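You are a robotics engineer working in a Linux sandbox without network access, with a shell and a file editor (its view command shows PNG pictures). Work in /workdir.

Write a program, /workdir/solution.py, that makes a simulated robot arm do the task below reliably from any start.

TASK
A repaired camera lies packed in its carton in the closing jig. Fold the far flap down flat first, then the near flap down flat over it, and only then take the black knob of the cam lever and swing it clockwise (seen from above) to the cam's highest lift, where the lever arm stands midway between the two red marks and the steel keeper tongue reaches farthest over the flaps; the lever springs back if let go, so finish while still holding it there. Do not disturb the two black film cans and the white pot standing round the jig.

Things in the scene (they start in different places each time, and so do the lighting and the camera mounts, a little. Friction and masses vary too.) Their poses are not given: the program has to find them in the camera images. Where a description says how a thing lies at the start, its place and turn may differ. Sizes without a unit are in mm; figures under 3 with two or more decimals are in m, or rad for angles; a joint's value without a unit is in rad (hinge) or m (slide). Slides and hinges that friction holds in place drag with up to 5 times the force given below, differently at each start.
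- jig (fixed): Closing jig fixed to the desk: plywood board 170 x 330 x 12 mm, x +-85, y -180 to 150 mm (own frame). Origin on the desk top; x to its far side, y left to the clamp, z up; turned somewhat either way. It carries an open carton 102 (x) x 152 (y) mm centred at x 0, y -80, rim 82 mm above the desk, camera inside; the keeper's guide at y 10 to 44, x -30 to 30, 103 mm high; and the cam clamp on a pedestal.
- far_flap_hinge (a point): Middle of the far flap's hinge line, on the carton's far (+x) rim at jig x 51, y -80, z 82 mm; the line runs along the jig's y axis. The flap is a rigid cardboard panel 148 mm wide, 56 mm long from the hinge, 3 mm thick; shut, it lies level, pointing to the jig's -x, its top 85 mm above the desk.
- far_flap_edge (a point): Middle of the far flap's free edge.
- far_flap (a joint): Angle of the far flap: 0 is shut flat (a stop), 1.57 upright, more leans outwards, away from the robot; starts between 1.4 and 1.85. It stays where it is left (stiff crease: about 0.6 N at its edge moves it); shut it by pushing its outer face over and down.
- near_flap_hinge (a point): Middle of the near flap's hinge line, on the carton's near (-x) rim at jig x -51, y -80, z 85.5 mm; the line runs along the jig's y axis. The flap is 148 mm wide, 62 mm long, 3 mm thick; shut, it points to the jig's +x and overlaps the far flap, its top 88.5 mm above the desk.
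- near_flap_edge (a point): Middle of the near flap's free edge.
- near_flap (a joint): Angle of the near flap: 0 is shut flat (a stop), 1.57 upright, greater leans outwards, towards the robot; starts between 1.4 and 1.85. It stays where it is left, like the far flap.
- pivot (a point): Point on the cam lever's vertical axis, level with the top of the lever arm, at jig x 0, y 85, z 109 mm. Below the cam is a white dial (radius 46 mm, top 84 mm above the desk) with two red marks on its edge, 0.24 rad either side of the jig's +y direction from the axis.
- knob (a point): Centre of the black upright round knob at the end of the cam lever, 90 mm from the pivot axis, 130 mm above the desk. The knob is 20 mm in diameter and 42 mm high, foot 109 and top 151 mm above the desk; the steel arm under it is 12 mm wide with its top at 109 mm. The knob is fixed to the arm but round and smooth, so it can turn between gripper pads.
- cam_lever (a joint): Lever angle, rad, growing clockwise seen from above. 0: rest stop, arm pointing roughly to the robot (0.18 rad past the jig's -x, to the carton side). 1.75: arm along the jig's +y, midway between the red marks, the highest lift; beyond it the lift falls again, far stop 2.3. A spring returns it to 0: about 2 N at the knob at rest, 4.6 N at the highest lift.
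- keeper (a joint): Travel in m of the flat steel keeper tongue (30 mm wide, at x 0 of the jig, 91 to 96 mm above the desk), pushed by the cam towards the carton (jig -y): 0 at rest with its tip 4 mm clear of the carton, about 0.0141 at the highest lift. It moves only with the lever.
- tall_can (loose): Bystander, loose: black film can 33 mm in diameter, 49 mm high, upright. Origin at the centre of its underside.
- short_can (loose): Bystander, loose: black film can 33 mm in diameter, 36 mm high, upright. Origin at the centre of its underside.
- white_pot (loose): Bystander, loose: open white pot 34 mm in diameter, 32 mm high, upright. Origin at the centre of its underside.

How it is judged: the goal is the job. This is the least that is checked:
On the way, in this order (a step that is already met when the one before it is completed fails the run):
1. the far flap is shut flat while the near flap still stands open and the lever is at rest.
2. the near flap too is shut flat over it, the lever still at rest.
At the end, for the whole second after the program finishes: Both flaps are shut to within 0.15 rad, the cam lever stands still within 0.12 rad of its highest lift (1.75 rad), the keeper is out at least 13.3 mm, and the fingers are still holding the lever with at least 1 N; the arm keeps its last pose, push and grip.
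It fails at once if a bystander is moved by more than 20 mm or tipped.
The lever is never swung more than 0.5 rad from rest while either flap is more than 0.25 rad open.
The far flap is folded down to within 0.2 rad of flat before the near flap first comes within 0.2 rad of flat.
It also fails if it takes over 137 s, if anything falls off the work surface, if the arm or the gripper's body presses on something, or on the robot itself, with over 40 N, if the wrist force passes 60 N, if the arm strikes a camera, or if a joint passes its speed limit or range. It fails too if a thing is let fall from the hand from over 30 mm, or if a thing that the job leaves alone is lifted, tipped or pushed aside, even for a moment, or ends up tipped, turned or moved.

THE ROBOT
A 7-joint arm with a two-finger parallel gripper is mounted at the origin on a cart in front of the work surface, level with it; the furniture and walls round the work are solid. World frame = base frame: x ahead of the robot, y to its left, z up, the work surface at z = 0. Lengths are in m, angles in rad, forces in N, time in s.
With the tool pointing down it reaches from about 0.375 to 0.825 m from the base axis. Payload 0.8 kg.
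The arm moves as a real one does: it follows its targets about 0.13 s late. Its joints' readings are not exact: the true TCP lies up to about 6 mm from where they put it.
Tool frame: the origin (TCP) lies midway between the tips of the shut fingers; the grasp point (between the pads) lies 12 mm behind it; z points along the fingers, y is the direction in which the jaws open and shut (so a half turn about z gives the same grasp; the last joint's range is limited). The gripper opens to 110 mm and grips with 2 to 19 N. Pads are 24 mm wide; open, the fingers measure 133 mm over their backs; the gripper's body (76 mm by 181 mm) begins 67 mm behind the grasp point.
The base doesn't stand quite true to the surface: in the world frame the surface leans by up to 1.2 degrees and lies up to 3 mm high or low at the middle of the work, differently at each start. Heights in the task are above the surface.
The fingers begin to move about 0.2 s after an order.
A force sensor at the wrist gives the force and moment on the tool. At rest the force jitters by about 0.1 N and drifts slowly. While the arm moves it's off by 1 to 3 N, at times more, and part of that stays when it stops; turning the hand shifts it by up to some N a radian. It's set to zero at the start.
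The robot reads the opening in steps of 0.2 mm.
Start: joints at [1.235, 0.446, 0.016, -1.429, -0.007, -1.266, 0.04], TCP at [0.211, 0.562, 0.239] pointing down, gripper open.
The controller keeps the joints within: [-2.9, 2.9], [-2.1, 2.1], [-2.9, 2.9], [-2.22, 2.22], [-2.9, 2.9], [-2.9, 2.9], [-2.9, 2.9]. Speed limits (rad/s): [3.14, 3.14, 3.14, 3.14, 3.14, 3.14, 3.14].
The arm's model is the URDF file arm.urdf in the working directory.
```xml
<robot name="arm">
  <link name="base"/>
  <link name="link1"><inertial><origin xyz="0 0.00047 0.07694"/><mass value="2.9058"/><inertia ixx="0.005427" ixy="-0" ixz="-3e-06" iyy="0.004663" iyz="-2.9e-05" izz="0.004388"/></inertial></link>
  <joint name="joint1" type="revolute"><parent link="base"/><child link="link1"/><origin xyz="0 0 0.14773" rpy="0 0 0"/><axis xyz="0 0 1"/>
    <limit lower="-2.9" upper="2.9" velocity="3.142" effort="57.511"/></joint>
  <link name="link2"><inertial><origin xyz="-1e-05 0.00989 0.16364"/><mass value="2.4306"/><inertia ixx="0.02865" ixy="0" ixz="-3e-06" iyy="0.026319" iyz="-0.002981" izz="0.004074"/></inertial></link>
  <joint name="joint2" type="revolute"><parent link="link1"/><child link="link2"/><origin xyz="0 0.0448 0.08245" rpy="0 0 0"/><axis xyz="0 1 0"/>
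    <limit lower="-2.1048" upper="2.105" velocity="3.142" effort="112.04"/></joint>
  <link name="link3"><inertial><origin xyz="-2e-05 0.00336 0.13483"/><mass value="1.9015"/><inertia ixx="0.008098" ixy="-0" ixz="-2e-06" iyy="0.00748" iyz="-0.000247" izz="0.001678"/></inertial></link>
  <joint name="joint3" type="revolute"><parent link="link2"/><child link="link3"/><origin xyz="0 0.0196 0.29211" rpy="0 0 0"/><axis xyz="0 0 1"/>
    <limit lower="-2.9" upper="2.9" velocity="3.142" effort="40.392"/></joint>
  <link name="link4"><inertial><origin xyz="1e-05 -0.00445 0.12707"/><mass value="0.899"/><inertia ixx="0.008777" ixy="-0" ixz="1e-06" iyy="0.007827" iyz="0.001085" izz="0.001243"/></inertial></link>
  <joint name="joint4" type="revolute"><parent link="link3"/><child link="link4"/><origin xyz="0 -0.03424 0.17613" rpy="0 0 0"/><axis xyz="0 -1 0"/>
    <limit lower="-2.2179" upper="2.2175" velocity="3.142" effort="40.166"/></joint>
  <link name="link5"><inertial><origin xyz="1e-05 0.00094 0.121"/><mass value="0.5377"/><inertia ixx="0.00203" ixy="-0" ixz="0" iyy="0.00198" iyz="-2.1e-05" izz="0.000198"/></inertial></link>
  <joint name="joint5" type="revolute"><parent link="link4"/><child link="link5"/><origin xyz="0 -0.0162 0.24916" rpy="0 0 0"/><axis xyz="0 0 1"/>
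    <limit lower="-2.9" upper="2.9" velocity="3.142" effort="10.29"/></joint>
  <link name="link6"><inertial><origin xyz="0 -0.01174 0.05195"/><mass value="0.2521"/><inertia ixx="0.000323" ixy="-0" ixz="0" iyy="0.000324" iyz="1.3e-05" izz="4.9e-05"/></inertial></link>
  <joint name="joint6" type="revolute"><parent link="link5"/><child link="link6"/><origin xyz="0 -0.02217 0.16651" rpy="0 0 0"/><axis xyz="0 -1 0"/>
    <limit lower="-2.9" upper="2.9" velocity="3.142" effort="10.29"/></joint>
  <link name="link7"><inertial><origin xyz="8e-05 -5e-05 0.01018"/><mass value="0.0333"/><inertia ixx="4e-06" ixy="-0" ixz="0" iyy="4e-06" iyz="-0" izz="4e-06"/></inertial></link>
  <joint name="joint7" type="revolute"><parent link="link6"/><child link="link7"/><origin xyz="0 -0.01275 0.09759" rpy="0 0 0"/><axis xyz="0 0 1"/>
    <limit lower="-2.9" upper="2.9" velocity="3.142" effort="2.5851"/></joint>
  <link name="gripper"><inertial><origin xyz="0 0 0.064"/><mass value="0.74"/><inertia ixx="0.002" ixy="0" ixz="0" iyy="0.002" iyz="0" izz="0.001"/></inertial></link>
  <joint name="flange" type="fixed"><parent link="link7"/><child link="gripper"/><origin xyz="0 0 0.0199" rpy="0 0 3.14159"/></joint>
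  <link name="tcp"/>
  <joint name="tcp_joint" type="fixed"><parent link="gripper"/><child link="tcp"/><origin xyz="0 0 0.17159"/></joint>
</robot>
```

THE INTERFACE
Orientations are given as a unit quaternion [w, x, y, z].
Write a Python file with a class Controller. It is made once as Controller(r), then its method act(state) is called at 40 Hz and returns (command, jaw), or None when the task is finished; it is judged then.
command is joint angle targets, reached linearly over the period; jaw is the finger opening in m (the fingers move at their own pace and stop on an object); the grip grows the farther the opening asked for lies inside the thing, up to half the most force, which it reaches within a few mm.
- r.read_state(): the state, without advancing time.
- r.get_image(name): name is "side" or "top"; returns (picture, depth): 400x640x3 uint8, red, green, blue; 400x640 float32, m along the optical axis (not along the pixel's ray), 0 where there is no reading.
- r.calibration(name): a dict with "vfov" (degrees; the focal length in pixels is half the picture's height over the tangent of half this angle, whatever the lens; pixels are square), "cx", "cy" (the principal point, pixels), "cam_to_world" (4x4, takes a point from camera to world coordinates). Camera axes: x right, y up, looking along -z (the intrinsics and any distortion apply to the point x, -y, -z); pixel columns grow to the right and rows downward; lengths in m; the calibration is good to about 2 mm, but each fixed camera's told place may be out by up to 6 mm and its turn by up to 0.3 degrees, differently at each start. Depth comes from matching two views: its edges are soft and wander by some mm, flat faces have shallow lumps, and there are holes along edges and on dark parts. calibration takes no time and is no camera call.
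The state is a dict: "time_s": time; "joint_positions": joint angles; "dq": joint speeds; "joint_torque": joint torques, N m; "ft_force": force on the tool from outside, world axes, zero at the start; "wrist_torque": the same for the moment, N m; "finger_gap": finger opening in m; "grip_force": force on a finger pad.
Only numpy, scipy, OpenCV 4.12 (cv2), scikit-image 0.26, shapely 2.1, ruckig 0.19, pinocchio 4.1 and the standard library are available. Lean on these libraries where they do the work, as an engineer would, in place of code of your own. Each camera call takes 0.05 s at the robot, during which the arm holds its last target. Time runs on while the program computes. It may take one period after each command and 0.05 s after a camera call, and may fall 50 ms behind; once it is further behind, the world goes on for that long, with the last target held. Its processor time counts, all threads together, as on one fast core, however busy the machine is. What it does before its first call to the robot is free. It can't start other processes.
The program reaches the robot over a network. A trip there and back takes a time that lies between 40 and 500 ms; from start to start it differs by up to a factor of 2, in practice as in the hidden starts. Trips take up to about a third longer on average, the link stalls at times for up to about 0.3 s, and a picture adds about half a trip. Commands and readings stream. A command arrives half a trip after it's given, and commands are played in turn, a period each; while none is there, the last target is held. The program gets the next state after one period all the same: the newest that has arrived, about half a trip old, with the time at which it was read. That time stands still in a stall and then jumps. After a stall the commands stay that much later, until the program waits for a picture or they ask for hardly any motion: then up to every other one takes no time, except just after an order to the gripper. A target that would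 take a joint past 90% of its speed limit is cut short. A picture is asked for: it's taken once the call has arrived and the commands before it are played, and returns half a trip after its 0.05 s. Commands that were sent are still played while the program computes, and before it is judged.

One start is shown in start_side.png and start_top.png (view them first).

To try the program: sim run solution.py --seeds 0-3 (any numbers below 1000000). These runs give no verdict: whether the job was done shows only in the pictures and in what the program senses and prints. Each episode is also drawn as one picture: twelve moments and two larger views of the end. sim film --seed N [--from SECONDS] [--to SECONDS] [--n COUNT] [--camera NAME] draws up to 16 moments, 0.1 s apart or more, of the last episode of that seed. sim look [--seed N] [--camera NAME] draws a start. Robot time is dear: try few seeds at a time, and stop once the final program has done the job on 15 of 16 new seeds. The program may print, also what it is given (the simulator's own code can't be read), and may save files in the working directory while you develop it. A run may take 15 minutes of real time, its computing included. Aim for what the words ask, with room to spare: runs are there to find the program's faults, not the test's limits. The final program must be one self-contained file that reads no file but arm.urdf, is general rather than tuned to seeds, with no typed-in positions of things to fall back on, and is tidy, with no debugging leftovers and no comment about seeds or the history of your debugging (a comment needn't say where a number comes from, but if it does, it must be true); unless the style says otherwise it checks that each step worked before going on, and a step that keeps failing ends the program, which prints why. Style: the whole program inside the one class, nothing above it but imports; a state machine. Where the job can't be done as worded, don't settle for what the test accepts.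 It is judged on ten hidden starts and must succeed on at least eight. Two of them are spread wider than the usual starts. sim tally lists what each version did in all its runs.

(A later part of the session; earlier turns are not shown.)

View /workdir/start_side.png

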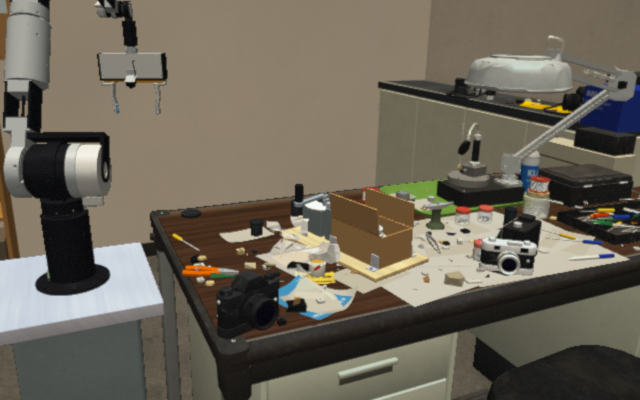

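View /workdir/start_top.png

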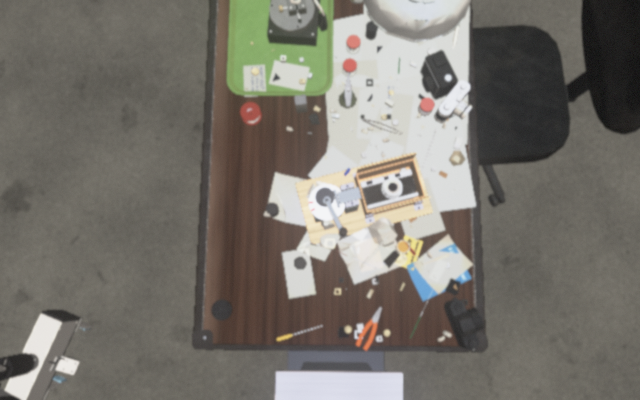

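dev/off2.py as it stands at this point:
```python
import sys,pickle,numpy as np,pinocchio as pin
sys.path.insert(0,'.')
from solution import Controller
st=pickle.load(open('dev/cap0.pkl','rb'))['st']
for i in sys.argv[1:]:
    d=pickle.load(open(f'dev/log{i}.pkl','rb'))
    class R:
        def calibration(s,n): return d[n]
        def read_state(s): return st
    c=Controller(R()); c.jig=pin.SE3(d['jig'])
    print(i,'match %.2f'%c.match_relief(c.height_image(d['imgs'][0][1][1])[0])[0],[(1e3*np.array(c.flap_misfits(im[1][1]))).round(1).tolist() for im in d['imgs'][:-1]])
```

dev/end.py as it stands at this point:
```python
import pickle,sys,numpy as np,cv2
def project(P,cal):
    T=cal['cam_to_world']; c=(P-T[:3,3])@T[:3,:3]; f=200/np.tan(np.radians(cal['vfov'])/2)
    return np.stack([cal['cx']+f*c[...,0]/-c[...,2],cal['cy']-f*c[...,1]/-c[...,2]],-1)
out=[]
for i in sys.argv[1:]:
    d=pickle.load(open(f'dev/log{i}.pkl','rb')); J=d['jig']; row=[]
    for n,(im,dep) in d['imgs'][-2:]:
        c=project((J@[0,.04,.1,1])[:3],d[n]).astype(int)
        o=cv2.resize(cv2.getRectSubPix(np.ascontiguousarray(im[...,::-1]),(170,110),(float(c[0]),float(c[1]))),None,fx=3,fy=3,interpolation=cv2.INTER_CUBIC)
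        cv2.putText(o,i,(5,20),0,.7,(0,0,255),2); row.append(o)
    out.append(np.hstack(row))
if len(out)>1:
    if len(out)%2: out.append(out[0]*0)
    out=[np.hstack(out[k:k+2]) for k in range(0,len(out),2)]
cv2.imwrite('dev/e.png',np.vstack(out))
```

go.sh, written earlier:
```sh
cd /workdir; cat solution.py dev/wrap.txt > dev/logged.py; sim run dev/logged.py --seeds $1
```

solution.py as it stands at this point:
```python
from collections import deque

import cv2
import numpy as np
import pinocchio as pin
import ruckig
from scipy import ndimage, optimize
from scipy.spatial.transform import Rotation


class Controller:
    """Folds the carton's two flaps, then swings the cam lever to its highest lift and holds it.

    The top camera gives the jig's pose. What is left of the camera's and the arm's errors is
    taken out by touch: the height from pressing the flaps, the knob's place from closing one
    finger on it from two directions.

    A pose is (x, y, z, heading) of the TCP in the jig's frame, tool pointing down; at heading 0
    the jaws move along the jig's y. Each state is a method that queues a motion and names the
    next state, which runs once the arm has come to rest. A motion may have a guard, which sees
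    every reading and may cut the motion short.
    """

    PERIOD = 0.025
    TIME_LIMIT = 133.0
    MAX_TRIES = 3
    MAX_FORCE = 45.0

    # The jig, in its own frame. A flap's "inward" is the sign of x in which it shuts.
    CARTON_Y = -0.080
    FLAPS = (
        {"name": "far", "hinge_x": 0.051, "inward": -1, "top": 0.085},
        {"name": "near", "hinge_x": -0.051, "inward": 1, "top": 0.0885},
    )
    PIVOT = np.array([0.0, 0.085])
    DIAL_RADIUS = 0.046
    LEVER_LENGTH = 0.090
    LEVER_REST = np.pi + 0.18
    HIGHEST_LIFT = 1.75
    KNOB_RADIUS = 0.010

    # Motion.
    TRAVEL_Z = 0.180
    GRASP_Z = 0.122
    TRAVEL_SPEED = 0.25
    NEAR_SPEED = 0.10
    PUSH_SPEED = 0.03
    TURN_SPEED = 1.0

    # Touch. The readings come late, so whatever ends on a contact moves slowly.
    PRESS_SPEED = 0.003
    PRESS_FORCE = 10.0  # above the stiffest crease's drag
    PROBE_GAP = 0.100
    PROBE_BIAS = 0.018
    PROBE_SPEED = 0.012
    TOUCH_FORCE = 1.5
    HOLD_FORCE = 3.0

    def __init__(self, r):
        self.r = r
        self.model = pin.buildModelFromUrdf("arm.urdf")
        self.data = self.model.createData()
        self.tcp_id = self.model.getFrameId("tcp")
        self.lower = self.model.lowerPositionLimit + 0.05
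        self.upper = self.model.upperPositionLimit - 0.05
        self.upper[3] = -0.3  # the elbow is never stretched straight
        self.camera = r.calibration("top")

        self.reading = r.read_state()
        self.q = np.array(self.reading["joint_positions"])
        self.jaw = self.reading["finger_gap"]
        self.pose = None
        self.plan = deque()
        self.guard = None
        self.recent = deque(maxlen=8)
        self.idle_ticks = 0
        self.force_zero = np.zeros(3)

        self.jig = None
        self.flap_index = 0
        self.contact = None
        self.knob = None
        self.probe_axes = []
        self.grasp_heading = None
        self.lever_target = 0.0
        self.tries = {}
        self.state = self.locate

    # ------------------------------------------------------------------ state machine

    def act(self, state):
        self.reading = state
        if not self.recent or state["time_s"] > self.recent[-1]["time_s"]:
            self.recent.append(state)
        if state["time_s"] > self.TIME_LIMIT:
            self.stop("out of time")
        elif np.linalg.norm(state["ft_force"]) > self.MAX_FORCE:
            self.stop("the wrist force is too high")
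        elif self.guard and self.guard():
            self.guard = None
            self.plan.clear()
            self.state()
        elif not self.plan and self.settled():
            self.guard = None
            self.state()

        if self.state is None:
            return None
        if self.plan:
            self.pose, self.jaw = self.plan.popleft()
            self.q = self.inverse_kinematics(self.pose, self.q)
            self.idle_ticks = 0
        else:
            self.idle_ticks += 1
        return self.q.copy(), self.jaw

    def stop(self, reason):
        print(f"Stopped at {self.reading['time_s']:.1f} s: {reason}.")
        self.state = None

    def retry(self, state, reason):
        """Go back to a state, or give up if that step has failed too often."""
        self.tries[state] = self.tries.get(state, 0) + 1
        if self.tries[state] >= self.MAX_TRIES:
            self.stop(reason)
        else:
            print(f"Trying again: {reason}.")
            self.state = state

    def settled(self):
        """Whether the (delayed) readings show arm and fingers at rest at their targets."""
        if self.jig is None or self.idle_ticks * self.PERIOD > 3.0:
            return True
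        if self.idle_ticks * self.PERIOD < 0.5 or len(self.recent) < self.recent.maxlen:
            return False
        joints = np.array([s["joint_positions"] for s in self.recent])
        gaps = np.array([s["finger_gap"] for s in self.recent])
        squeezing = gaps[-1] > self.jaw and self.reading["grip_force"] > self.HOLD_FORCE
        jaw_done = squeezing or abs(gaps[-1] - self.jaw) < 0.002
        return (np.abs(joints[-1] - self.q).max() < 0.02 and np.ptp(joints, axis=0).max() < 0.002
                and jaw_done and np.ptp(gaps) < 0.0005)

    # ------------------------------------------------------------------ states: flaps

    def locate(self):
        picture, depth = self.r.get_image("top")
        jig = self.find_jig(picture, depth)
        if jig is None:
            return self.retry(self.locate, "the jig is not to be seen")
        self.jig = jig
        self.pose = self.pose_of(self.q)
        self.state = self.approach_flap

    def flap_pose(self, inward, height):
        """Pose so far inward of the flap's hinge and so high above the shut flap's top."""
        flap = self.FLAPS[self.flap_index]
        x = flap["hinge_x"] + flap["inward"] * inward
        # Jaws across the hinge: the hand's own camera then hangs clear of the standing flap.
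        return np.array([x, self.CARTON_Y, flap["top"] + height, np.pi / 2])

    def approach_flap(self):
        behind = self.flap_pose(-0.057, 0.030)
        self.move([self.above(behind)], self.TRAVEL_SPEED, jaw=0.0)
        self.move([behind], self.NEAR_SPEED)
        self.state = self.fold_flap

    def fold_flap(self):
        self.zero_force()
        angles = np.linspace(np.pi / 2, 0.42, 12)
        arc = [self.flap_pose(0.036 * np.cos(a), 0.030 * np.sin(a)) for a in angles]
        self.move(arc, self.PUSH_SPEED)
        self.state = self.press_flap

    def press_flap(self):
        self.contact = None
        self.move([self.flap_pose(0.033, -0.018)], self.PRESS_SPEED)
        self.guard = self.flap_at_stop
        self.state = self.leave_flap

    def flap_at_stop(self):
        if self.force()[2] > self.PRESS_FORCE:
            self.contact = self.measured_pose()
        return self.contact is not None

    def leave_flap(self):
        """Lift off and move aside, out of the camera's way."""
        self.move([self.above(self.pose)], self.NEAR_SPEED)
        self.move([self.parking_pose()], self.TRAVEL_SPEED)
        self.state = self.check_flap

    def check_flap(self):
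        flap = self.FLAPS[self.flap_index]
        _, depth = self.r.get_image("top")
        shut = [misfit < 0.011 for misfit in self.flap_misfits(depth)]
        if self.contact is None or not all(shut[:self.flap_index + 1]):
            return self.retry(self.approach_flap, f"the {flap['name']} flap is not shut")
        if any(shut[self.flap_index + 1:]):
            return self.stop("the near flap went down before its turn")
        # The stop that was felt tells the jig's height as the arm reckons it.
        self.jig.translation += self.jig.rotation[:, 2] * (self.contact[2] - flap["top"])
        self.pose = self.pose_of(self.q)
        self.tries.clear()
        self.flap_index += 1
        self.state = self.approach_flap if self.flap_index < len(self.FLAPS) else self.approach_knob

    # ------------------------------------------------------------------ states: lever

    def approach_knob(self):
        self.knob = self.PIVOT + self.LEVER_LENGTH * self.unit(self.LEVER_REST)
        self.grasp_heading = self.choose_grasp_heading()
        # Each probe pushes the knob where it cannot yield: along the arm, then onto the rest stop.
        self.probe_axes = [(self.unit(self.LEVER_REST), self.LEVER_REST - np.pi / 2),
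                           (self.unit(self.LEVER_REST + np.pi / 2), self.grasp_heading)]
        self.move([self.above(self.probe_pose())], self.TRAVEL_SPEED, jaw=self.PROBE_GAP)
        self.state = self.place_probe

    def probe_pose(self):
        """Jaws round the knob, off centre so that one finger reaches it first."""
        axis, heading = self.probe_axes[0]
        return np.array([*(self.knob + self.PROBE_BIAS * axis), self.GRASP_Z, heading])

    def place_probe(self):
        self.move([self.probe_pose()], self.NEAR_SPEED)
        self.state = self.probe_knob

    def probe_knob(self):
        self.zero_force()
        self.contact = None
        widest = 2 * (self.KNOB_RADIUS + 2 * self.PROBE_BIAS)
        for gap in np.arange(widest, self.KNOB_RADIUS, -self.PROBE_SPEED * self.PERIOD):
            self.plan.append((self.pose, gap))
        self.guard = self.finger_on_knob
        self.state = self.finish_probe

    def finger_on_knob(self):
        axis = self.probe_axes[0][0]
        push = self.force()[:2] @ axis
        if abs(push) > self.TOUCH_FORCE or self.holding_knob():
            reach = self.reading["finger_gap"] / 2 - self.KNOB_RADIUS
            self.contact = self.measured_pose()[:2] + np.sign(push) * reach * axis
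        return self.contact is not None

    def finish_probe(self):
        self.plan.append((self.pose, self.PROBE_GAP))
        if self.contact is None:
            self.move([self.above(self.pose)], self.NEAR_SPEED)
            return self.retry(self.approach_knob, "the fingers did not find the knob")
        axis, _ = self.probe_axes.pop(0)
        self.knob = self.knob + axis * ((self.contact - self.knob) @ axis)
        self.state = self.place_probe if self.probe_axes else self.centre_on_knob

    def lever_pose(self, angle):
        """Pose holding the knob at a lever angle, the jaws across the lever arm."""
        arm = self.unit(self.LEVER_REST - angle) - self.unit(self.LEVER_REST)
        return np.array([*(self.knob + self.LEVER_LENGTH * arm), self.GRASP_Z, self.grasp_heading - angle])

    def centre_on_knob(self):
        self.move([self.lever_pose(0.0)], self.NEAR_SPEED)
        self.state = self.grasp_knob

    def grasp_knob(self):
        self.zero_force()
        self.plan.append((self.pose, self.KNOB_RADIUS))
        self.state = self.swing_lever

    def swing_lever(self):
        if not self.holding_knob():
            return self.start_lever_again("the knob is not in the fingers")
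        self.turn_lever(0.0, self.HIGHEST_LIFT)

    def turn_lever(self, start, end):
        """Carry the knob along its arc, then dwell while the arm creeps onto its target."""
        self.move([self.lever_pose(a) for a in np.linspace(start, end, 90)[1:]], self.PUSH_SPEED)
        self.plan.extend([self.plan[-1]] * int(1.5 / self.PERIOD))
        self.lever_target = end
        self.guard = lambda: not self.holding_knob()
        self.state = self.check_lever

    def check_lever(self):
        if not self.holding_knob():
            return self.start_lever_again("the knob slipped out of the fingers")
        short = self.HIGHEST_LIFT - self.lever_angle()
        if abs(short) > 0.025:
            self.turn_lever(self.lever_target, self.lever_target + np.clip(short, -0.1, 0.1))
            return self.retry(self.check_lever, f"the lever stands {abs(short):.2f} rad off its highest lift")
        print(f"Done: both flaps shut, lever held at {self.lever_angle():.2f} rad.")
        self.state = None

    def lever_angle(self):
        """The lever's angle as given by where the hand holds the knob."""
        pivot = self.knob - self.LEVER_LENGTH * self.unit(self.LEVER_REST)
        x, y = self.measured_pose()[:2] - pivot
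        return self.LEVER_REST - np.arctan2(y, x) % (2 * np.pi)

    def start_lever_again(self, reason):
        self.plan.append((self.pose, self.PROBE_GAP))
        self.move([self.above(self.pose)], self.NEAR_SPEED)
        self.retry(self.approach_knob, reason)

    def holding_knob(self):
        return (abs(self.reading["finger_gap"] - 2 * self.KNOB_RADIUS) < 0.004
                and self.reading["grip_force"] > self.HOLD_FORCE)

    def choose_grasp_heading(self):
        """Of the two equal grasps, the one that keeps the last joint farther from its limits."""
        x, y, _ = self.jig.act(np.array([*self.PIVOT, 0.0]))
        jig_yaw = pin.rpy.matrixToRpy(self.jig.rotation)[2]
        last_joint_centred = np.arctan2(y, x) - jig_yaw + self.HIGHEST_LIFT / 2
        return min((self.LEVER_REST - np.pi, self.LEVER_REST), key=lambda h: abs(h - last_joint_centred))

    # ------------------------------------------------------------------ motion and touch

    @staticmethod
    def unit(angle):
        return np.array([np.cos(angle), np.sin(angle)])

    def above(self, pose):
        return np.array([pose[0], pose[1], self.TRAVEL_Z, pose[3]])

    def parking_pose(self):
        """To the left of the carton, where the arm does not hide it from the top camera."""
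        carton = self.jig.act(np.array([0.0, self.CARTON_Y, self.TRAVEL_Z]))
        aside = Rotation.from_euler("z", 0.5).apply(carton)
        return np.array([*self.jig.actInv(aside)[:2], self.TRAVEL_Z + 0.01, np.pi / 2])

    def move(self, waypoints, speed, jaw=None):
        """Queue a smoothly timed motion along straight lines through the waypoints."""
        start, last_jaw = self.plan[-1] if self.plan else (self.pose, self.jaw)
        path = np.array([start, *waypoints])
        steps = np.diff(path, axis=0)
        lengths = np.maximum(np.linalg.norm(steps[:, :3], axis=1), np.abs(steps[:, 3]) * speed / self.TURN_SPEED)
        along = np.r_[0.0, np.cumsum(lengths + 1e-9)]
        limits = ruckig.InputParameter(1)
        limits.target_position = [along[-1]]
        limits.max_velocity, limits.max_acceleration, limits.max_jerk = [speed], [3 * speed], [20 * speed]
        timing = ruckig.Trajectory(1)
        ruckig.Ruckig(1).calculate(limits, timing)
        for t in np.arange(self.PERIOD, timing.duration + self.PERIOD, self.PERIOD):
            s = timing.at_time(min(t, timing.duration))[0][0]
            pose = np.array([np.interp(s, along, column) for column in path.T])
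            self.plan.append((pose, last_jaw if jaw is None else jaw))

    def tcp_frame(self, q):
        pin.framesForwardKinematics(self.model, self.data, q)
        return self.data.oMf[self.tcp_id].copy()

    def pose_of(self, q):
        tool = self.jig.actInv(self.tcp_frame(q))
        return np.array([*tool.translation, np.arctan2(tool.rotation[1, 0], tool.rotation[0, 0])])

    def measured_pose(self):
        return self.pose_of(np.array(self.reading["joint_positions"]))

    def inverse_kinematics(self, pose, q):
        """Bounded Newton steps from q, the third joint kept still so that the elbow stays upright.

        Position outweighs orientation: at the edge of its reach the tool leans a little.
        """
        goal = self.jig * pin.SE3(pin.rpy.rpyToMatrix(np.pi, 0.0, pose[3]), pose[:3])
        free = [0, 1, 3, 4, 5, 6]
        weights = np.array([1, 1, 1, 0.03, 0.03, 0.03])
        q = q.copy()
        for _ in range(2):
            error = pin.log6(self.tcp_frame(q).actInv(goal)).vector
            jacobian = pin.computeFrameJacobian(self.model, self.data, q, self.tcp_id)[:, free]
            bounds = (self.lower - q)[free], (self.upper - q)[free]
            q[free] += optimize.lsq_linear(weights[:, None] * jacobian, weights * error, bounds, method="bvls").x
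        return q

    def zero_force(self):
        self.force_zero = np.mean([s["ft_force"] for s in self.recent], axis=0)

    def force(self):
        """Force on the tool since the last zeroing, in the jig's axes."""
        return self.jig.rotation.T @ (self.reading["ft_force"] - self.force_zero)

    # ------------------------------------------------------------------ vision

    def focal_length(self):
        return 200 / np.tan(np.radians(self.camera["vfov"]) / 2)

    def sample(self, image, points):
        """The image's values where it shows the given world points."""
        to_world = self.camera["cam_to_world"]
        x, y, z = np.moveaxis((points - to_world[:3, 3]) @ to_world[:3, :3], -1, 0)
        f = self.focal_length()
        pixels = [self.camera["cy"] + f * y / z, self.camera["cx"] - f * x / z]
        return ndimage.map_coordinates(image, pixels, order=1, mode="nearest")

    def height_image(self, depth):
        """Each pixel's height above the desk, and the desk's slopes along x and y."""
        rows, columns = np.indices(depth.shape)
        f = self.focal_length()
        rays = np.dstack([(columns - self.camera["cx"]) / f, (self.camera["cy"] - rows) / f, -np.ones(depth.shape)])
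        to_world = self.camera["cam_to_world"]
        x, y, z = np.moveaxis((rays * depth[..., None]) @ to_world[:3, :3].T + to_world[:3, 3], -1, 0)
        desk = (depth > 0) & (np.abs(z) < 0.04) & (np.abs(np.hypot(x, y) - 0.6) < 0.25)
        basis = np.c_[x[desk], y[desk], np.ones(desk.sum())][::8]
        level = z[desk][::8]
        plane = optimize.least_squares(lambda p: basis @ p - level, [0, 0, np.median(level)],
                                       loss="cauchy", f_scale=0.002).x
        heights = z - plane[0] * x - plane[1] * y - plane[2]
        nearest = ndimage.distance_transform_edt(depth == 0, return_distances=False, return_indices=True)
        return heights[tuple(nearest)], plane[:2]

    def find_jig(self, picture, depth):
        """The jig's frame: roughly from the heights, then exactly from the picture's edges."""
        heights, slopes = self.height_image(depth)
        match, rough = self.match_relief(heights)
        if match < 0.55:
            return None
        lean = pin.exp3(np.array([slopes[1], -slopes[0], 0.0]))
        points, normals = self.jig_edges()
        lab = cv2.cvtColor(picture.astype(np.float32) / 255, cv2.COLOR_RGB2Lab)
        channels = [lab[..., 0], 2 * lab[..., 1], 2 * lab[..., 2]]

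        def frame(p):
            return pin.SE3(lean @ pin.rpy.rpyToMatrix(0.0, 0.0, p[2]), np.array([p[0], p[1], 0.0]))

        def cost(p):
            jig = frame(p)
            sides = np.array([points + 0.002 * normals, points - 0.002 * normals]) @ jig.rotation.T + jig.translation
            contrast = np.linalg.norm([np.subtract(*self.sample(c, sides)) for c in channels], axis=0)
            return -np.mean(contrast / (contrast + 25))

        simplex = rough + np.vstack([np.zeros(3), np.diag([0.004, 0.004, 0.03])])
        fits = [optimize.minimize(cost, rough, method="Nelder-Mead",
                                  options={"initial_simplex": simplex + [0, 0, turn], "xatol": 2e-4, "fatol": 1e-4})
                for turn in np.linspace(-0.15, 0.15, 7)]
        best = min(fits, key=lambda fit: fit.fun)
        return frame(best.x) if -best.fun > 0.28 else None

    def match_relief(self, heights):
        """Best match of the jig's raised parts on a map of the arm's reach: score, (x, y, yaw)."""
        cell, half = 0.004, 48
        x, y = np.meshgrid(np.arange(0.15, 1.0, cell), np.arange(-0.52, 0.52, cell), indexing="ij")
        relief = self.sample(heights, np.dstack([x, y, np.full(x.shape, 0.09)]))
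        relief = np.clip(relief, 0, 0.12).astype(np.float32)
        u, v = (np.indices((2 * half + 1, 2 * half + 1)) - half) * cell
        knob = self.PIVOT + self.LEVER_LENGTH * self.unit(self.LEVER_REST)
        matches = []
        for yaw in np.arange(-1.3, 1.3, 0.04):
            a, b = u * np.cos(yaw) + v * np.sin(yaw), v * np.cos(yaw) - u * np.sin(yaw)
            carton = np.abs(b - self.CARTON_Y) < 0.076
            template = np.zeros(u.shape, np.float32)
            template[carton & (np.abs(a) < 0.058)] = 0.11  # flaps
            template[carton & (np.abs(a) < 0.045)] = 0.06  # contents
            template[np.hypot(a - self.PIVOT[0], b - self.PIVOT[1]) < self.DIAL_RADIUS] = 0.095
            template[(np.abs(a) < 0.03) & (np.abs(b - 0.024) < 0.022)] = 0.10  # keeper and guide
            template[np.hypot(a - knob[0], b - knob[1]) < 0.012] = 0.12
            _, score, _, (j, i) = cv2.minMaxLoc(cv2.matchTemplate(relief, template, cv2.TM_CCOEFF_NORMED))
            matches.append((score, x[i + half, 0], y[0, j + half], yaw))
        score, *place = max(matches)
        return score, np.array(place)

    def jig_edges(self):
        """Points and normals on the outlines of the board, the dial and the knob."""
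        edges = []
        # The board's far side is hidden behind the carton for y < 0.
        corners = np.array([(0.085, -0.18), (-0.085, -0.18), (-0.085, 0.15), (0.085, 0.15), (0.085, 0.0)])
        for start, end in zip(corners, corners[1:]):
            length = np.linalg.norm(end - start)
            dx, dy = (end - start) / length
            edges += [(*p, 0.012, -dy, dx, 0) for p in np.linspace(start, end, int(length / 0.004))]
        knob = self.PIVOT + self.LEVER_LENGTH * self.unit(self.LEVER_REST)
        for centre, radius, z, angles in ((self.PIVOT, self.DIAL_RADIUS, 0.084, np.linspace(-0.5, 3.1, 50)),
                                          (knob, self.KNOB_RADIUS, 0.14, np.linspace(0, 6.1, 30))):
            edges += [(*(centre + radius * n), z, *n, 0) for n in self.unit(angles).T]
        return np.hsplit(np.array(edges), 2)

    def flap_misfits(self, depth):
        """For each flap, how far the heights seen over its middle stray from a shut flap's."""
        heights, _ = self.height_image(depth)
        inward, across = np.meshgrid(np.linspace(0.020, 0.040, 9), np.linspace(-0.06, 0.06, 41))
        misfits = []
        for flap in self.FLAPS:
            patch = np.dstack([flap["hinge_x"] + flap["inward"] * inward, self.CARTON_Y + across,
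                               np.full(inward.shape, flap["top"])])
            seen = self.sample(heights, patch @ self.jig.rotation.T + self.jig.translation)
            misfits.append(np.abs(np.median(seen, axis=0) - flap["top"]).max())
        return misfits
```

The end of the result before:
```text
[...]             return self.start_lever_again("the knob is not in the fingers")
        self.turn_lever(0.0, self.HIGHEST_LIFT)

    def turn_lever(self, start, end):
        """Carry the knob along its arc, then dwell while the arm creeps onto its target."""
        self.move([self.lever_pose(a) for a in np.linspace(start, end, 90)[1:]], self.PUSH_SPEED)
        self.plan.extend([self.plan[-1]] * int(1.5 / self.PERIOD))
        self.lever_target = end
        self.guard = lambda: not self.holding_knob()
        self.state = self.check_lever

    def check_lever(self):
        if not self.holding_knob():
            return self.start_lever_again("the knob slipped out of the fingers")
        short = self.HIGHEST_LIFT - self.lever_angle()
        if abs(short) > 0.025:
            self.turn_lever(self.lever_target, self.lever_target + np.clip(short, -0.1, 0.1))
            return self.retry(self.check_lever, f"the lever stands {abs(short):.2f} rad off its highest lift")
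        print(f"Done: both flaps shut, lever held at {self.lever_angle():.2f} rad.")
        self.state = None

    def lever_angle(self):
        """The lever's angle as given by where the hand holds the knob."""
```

```bash
cd /workdir; python - <<'E'
s=open('solution.py').read()
def rep(a,b):
    global s
    assert s.count(a)==1,a
    s=s.replace(a,b)
rep('''        if abs(push) > self.TOUCH_FORCE or self.holding_knob():
''','''        touching = abs(push) > self.TOUCH_FORCE and self.reading["grip_force"] > self.TOUCH_FORCE / 4
        if touching or self.holding_knob():
''')
rep('''    def grasp_knob(self):
        self.zero_force()
''','''    def grasp_knob(self):
''')
open('solution.py','w').write(s)
E
bash dev/go.sh 100-103 | grep -v drawn | cut -c1-200; bash dev/go.sh 104-107 | grep -v drawn| cut -c1-200; python dev/ang.py $(seq 5 12); python dev/off2.py $(seq 5 12); python dev/end.py $(seq 5 12)
```

View /workdir/dev/e.png

```text
seed 100: ran (69.25 s, 0.31 s of it while the program computed)
  peaks (forces smoothed over 0.04 s; joint_speed as a share of its limit): {'wrist_N': 18.26, 'joint_speed': 0.31}
  printed:
    Trying again: the lever stands 0.04 rad off its highest lift.
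    Done: both flaps shut, lever held at 1.75 rad.
    log 7
seed 101: ran (67.88 s, 0.28 s of it while the program computed)
  peaks (forces smoothed over 0.04 s; joint_speed as a share of its limit): {'wrist_N': 17.56, 'joint_speed': 0.31}
  printed:
    Done: both flaps shut, lever held at 1.73 rad.
    log 5
seed 102: ran (74.88 s, 0.28 s of it while the program computed)
  peaks (forces smoothed over 0.04 s; joint_speed as a share of its limit): {'wrist_N': 16.67, 'joint_speed': 0.31}
  printed:
    Trying again: the lever stands 0.04 rad off its highest lift.
    Done: both flaps shut, lever held at 1.75 rad.
    log 6
seed 103: ran (75.37 s, 0.33 s of it while the program computed)
  peaks (forces smoothed over 0.04 s; joint_speed as a share of its limit): {'wrist_N': 19.69, 'joint_speed': 0.31}
  printed:
    Trying again: the lever stands 0.04 rad off its highest lift.
    Done: both flaps shut, lever held at 1.75 rad.
    log 8
4 run
seed 104: ran (72.82 s, 0.23 s of it while the program computed)
  peaks (forces smoothed over 0.04 s; joint_speed as a share of its limit): {'wrist_N': 20.39, 'joint_speed': 0.31}
  printed:
    Done: both flaps shut, lever held at 1.74 rad.
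    log 9
seed 105: ran (71.43 s, 0.29 s of it while the program computed)
  peaks (forces smoothed over 0.04 s; joint_speed as a share of its limit): {'wrist_N': 17.84, 'joint_speed': 0.31}
  printed:
    Trying again: the lever stands 0.04 rad off its highest lift.
    Done: both flaps shut, lever held at 1.75 rad.
    log 11
seed 106: ran (71.88 s, 0.31 s of it while the program computed)
  peaks (forces smoothed over 0.04 s; joint_speed as a share of its limit): {'wrist_N': 16.85, 'joint_speed': 0.32}
  printed:
    Trying again: the lever stands 0.05 rad off its highest lift.
    Done: both flaps shut, lever held at 1.75 rad.
    log 12
seed 107: ran (74.0 s, 0.25 s of it while the program computed)
  peaks (forces smoothed over 0.04 s; joint_speed as a share of its limit): {'wrist_N': 20.08, 'joint_speed': 0.31}
  printed:
    Trying again: the lever stands 0.04 rad off its highest lift.
    Done: both flaps shut, lever held at 1.75 rad.
    log 10
4 run
5 rest -0.015 (13.5) end 1.735 (12.1) F [-3.9 -5.3  4. ] grip 9.6 mingrip 9.5 last1s 0.1mm {'fold_flap': 2, 'press_flap': 4, 'check_flap': 18, 'place_probe': 16, 'centre_on_knob': 10, 'check_lever': 9}
6 rest -0.010 (12.0) end 1.760 (14.5) F [-6.   0.1  2.3] grip 9.5 mingrip 9.5 last1s 0.1mm {'fold_flap': 2, 'press_flap': 7, 'check_flap': 17, 'place_probe': 16, 'centre_on_knob': 9, 'check_lever': 12}
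7 rest -0.015 (14.3) end 1.750 (19.2) F [-2.8 -2.6  5.4] grip 9.5 mingrip 9.5 last1s 0.1mm {'fold_flap': 2, 'press_flap': 2, 'check_flap': 18, 'place_probe': 18, 'centre_on_knob': 9, 'check_lever': 13}
8 rest -0.015 (8.3) end 1.745 (19.0) F [-7.3 -1.7  4.9] grip 9.5 mingrip 9.5 last1s 0.1mm {'fold_flap': 2, 'press_flap': 3, 'check_flap': 20, 'place_probe': 19, 'centre_on_knob': 15, 'check_lever': 15}
9 rest -0.025 (9.8) end 1.745 (17.3) F [-6.1  0.1  4.3] grip 9.5 mingrip 9.5 last1s 0.1mm {'fold_flap': 2, 'press_flap': 4, 'check_flap': 18, 'place_probe': 21, 'centre_on_knob': 9, 'check_lever': 8}
10 rest -0.025 (15.3) end 1.760 (15.2) F [-5.7 -1.8  6.1] grip 9.5 mingrip 9.4 last1s 0.1mm {'fold_flap': 3, 'press_flap': 6, 'check_flap': 18, 'place_probe': 20, 'centre_on_knob': 14, 'check_lever': 11}
11 rest -0.015 (13.0) end 1.750 (14.5) F [-7.3 -2.9  3.6] grip 9.5 mingrip 9.5 last1s 0.1mm {'fold_flap': 2, 'press_flap': 4, 'check_flap': 18, 'place_probe': 18, 'centre_on_knob': 13, 'check_lever': 14}
12 rest -0.035 (10.6) end 1.765 (11.9) F [-4.2  0.2  5.8] grip 9.5 mingrip 9.5 last1s 0.1mm {'fold_flap': 3, 'press_flap': 4, 'check_flap': 17, 'place_probe': 13, 'centre_on_knob': 15, 'check_lever': 9}
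5 match 0.83 [[56.4, 40.2], [2.2, 39.9], [3.3, 3.2], [2.5, 2.2]]
6 match 0.77 [[57.6, 39.3], [4.3, 39.1], [4.2, 2.1], [4.8, 4.4]]
7 match 0.77 [[54.4, 38.4], [3.0, 37.1], [3.1, 3.4], [3.8, 2.5]]
8 match 0.83 [[62.2, 38.1], [4.1, 37.8], [4.2, 3.5], [3.1, 2.7]]
9 match 0.84 [[55.6, 38.0], [2.6, 40.1], [3.3, 2.0], [3.3, 1.5]]
10 match 0.84 [[58.3, 35.6], [2.7, 36.7], [4.0, 1.1], [4.3, 1.6]]
11 match 0.87 [[55.4, 39.6], [3.6, 39.9], [2.2, 2.5], [1.5, 2.7]]
12 match 0.81 [[58.6, 39.8], [4.9, 39.7], [4.6, 4.2], [3.3, 4.0]]
```

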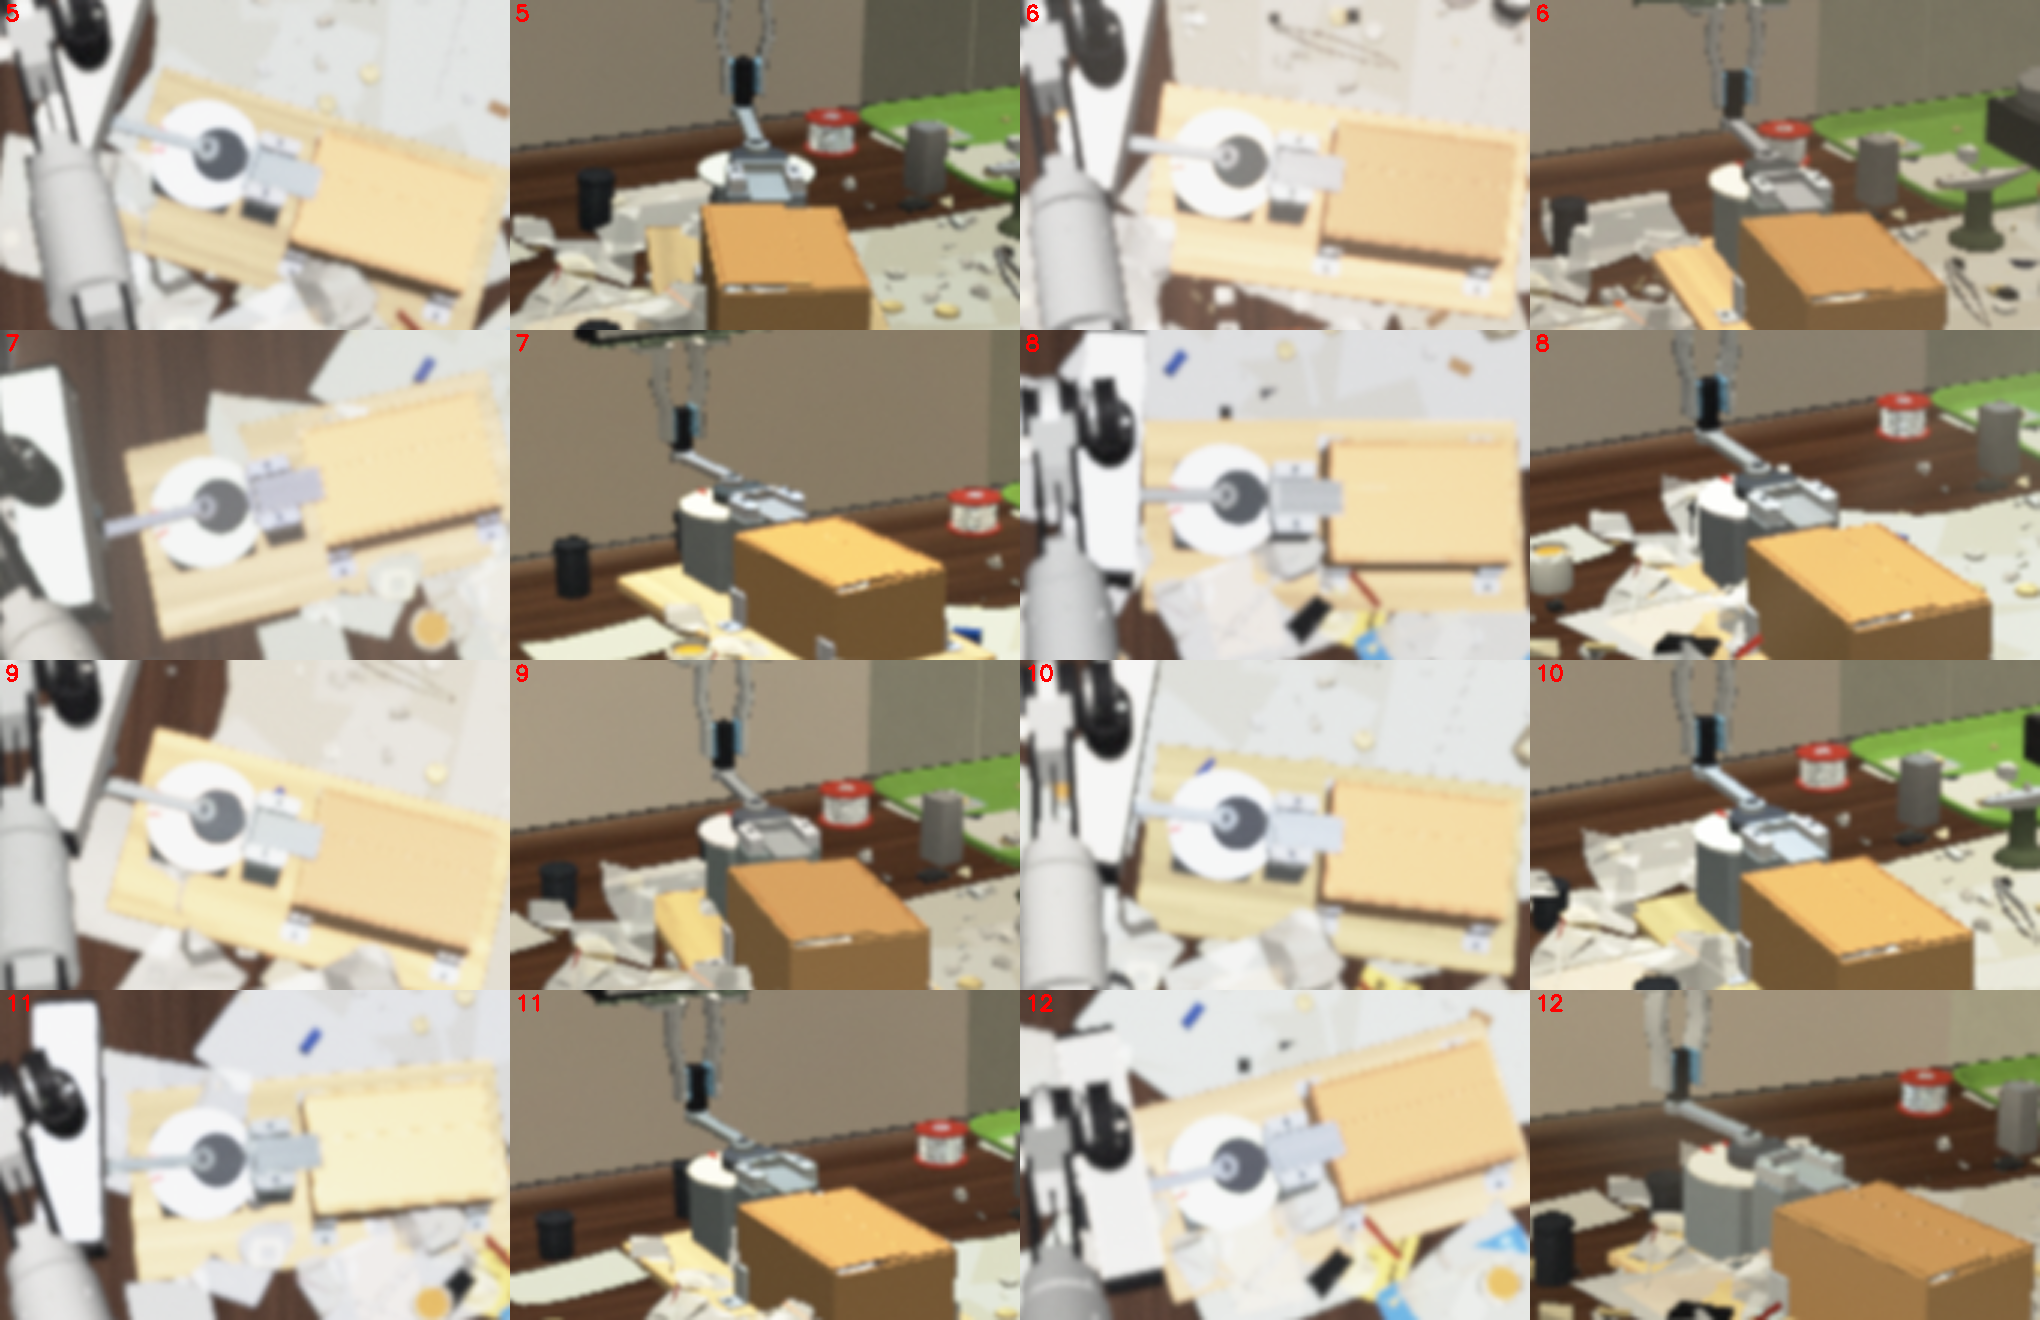

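```bash
cd /workdir; (sim run solution.py --seeds 108-111; sim run solution.py --seeds 112-115) | tee dev/final.txt | cut -c1-170; python - <<'E'
import cv2,re,numpy as np
f=re.findall(r'picture: (\S+)',open('dev/final.txt').read())
o=[]
for p in f:
    im=cv2.imread(p); o.append(np.hstack([cv2.resize(im[770:1020,170:490],None,fx=1.6,fy=1.6),cv2.resize(im[790:1040,780:1100],None,fx=1.6,fy=1.6)]))
cv2.imwrite('dev/f.png',np.vstack([np.hstack(o[k:k+2]) for k in range(0,8,2)]))
E
sim tally; awk 'length>120' solution.py; grep -n print solution.py
```

View /workdir/dev/f.png

```text
seed 108: ran (65.54 s, 0.19 s of it while the program computed)
  peaks (forces smoothed over 0.04 s; joint_speed as a share of its limit): {'wrist_N': 16.37, 'joint_speed': 0.31}
  printed:
    Done: both flaps shut, lever held at 1.73 rad.
seed 109: ran (65.55 s, 0.25 s of it while the program computed)
  peaks (forces smoothed over 0.04 s; joint_speed as a share of its limit): {'wrist_N': 18.25, 'joint_speed': 0.31}
  printed:
    Done: both flaps shut, lever held at 1.73 rad.
seed 110: ran (71.98 s, 0.38 s of it while the program computed)
  peaks (forces smoothed over 0.04 s; joint_speed as a share of its limit): {'wrist_N': 18.07, 'joint_speed': 0.31}
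  printed:
    Trying again: the lever stands 0.03 rad off its highest lift.
    Done: both flaps shut, lever held at 1.75 rad.
seed 111: ran (70.35 s, 0.3 s of it while the program computed)
  peaks (forces smoothed over 0.04 s; joint_speed as a share of its limit): {'wrist_N': 20.55, 'joint_speed': 0.31}
  printed:
    Trying again: the lever stands 0.04 rad off its highest lift.
    Done: both flaps shut, lever held at 1.75 rad.
seed 108 drawn, picture: /workdir/pics/film_25_108.png
seed 109 drawn, picture: /workdir/pics/film_25_109.png
seed 110 drawn, picture: /workdir/pics/film_25_110.png
seed 111 drawn, picture: /workdir/pics/film_25_111.png
4 run
seed 112: ran (70.41 s, 0.24 s of it while the program computed)
  peaks (forces smoothed over 0.04 s; joint_speed as a share of its limit): {'wrist_N': 20.02, 'joint_speed': 0.31}
  printed:
    Done: both flaps shut, lever held at 1.74 rad.
seed 113: ran (68.81 s, 0.29 s of it while the program computed)
  peaks (forces smoothed over 0.04 s; joint_speed as a share of its limit): {'wrist_N': 17.15, 'joint_speed': 0.31}
  printed:
    Done: both flaps shut, lever held at 1.74 rad.
seed 114: ran (71.19 s, 0.3 s of it while the program computed)
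  peaks (forces smoothed over 0.04 s; joint_speed as a share of its limit): {'wrist_N': 19.72, 'joint_speed': 0.31}
  printed:
    Trying again: the lever stands 0.05 rad off its highest lift.
    Done: both flaps shut, lever held at 1.75 rad.
seed 115: ran (66.12 s, 0.25 s of it while the program computed)
  peaks (forces smoothed over 0.04 s; joint_speed as a share of its limit): {'wrist_N': 19.21, 'joint_speed': 0.31}
  printed:
    Done: both flaps shut, lever held at 1.73 rad.
seed 112 drawn, picture: /workdir/pics/film_29_112.png
seed 113 drawn, picture: /workdir/pics/film_29_113.png
seed 114 drawn, picture: /workdir/pics/film_29_114.png
seed 115 drawn, picture: /workdir/pics/film_29_115.png
4 run
version 1, dev/cap.py: 1 runs, on seeds 0; peak wrist force 0 N, highest fall 0 mm, largest shift of a thing to be left alone 0 mm
version 2, dev/cap.py: 7 runs, on seeds 1-7; peak wrist force 0 N, highest fall 0 mm, largest shift of a thing to be left alone 0 mm
version 3, dev/logged.py: 1 runs, on seeds 0; peak wrist force 21 N, highest fall 0 mm, largest shift of a thing to be left alone 0 mm
version 4, dev/logged.py: 4 runs, on seeds 4-7; peak wrist force 20 N, highest fall 0 mm, largest shift of a thing to be left alone 0 mm
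version 5, dev/logged.py: 8 runs, on seeds 100-107; peak wrist force 20 N, highest fall 0 mm, largest shift of a thing to be left alone 0 mm
version 6, solution.py as it stands: 8 runs, on seeds 108-115; peak wrist force 21 N, highest fall 0 mm, largest shift of a thing to be left alone 0 mm
118:        print(f"Stopped at {self.reading['time_s']:.1f} s: {reason}.")
127:            print(f"Trying again: {reason}.")
286:        print(f"Done: both flaps shut, lever held at {self.lever_angle():.2f} rad.")
```

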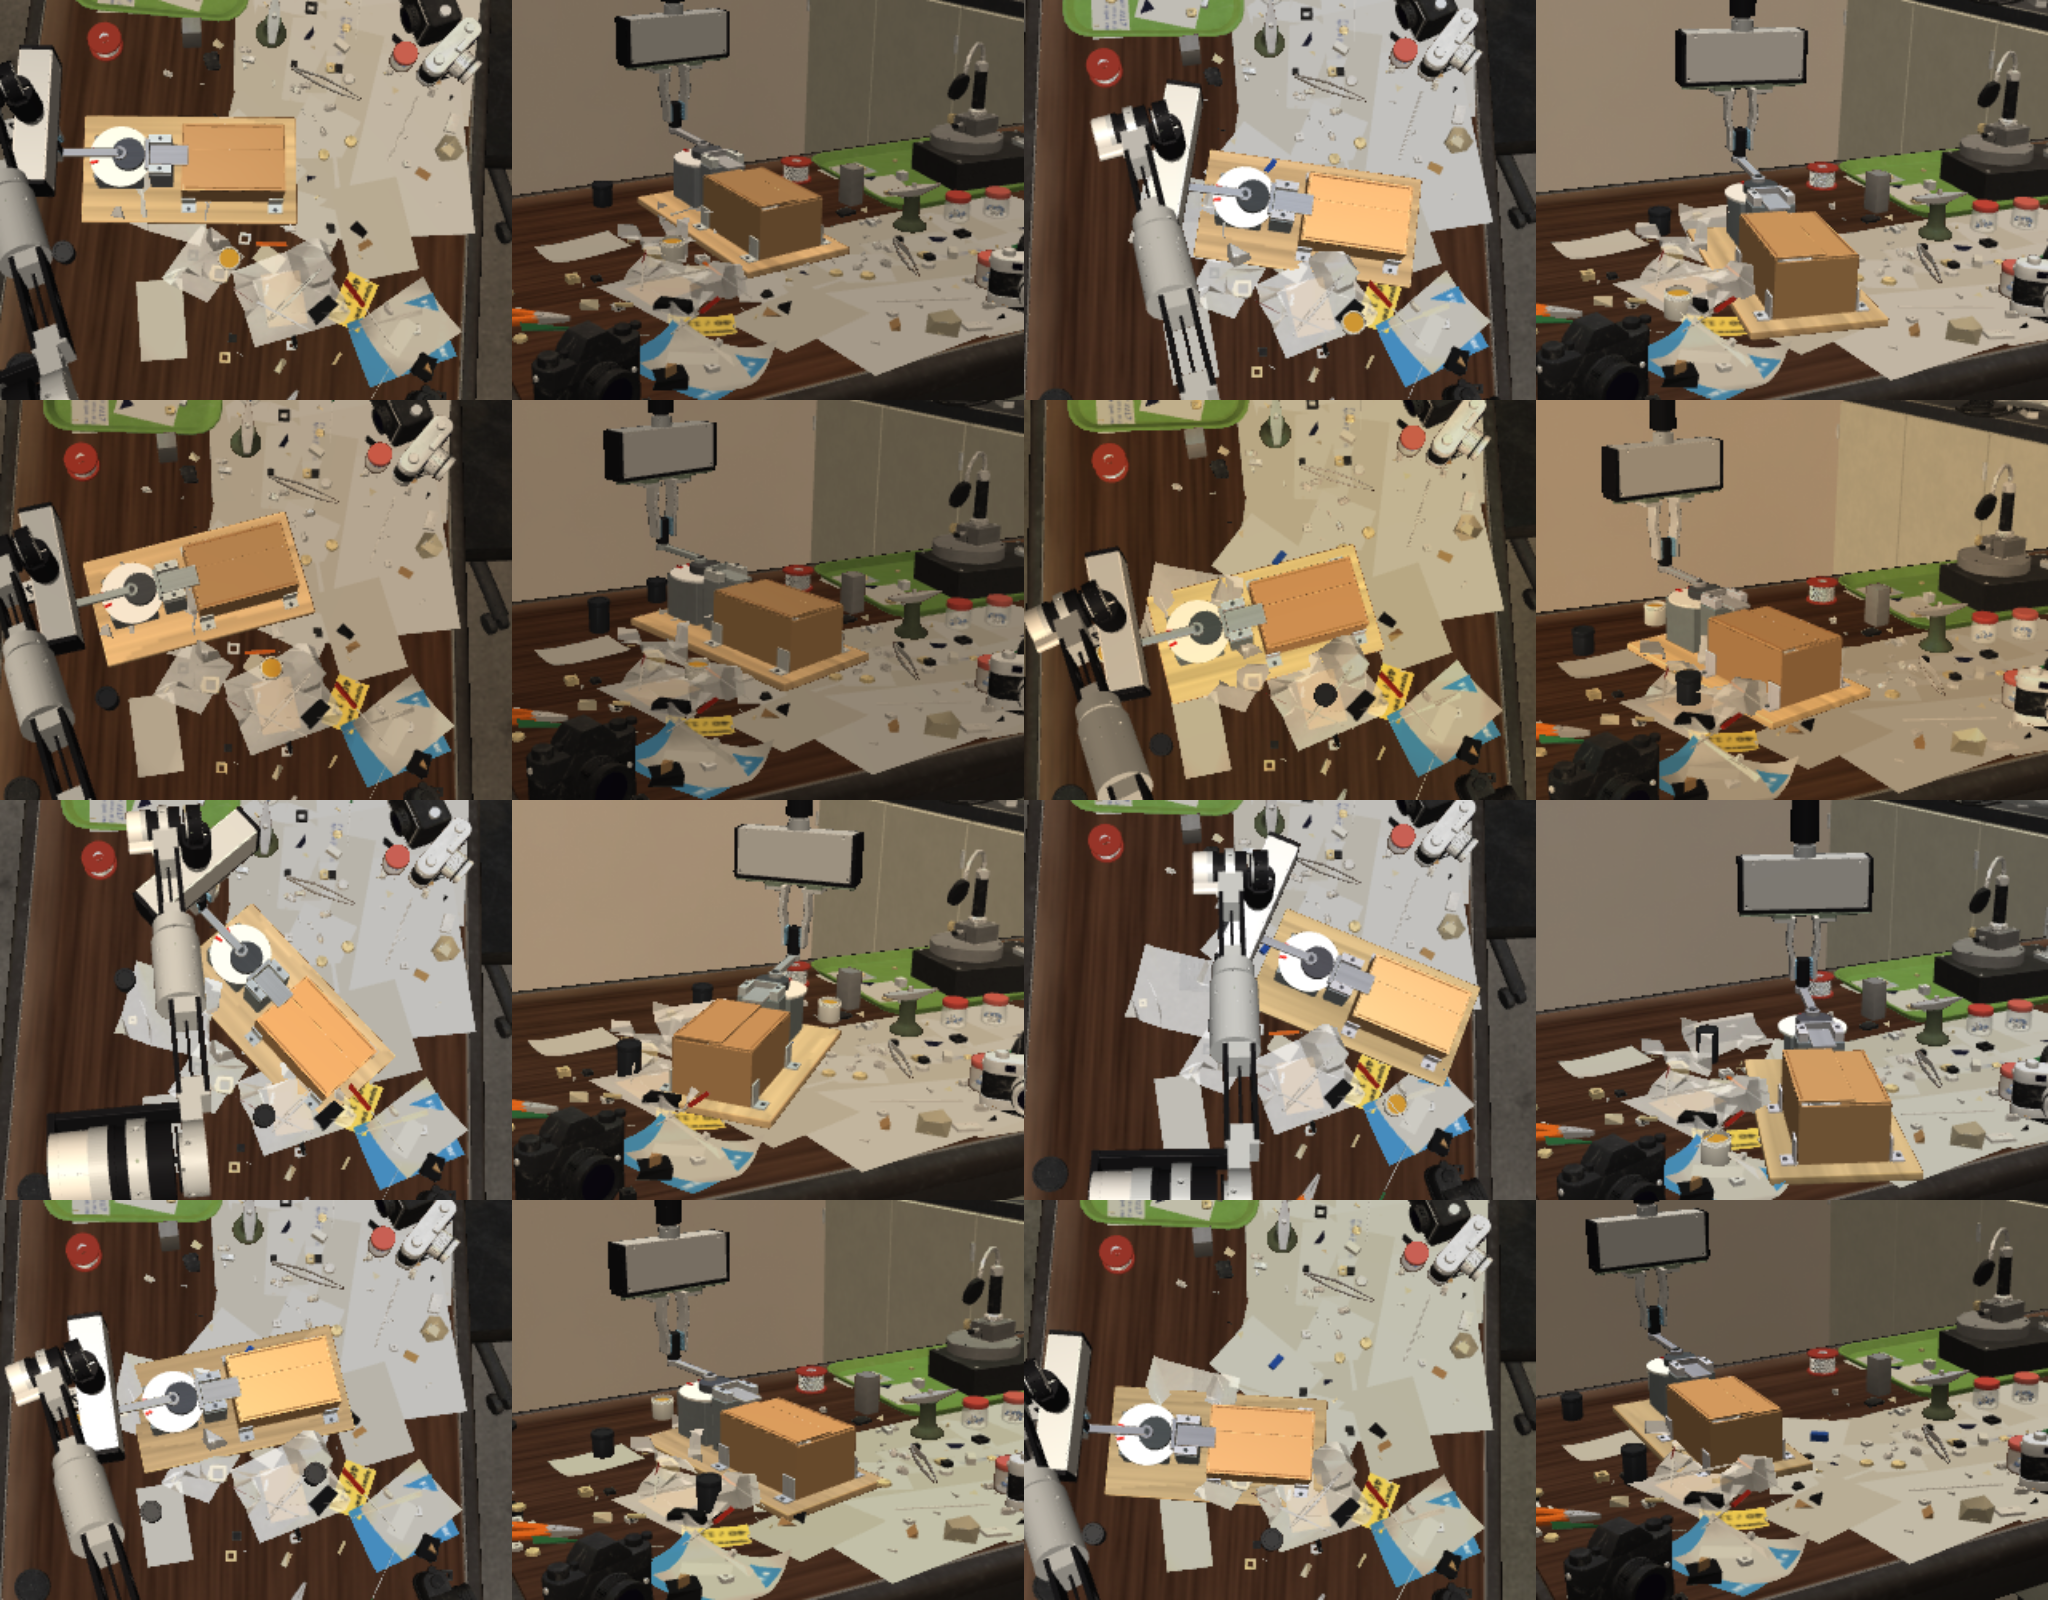

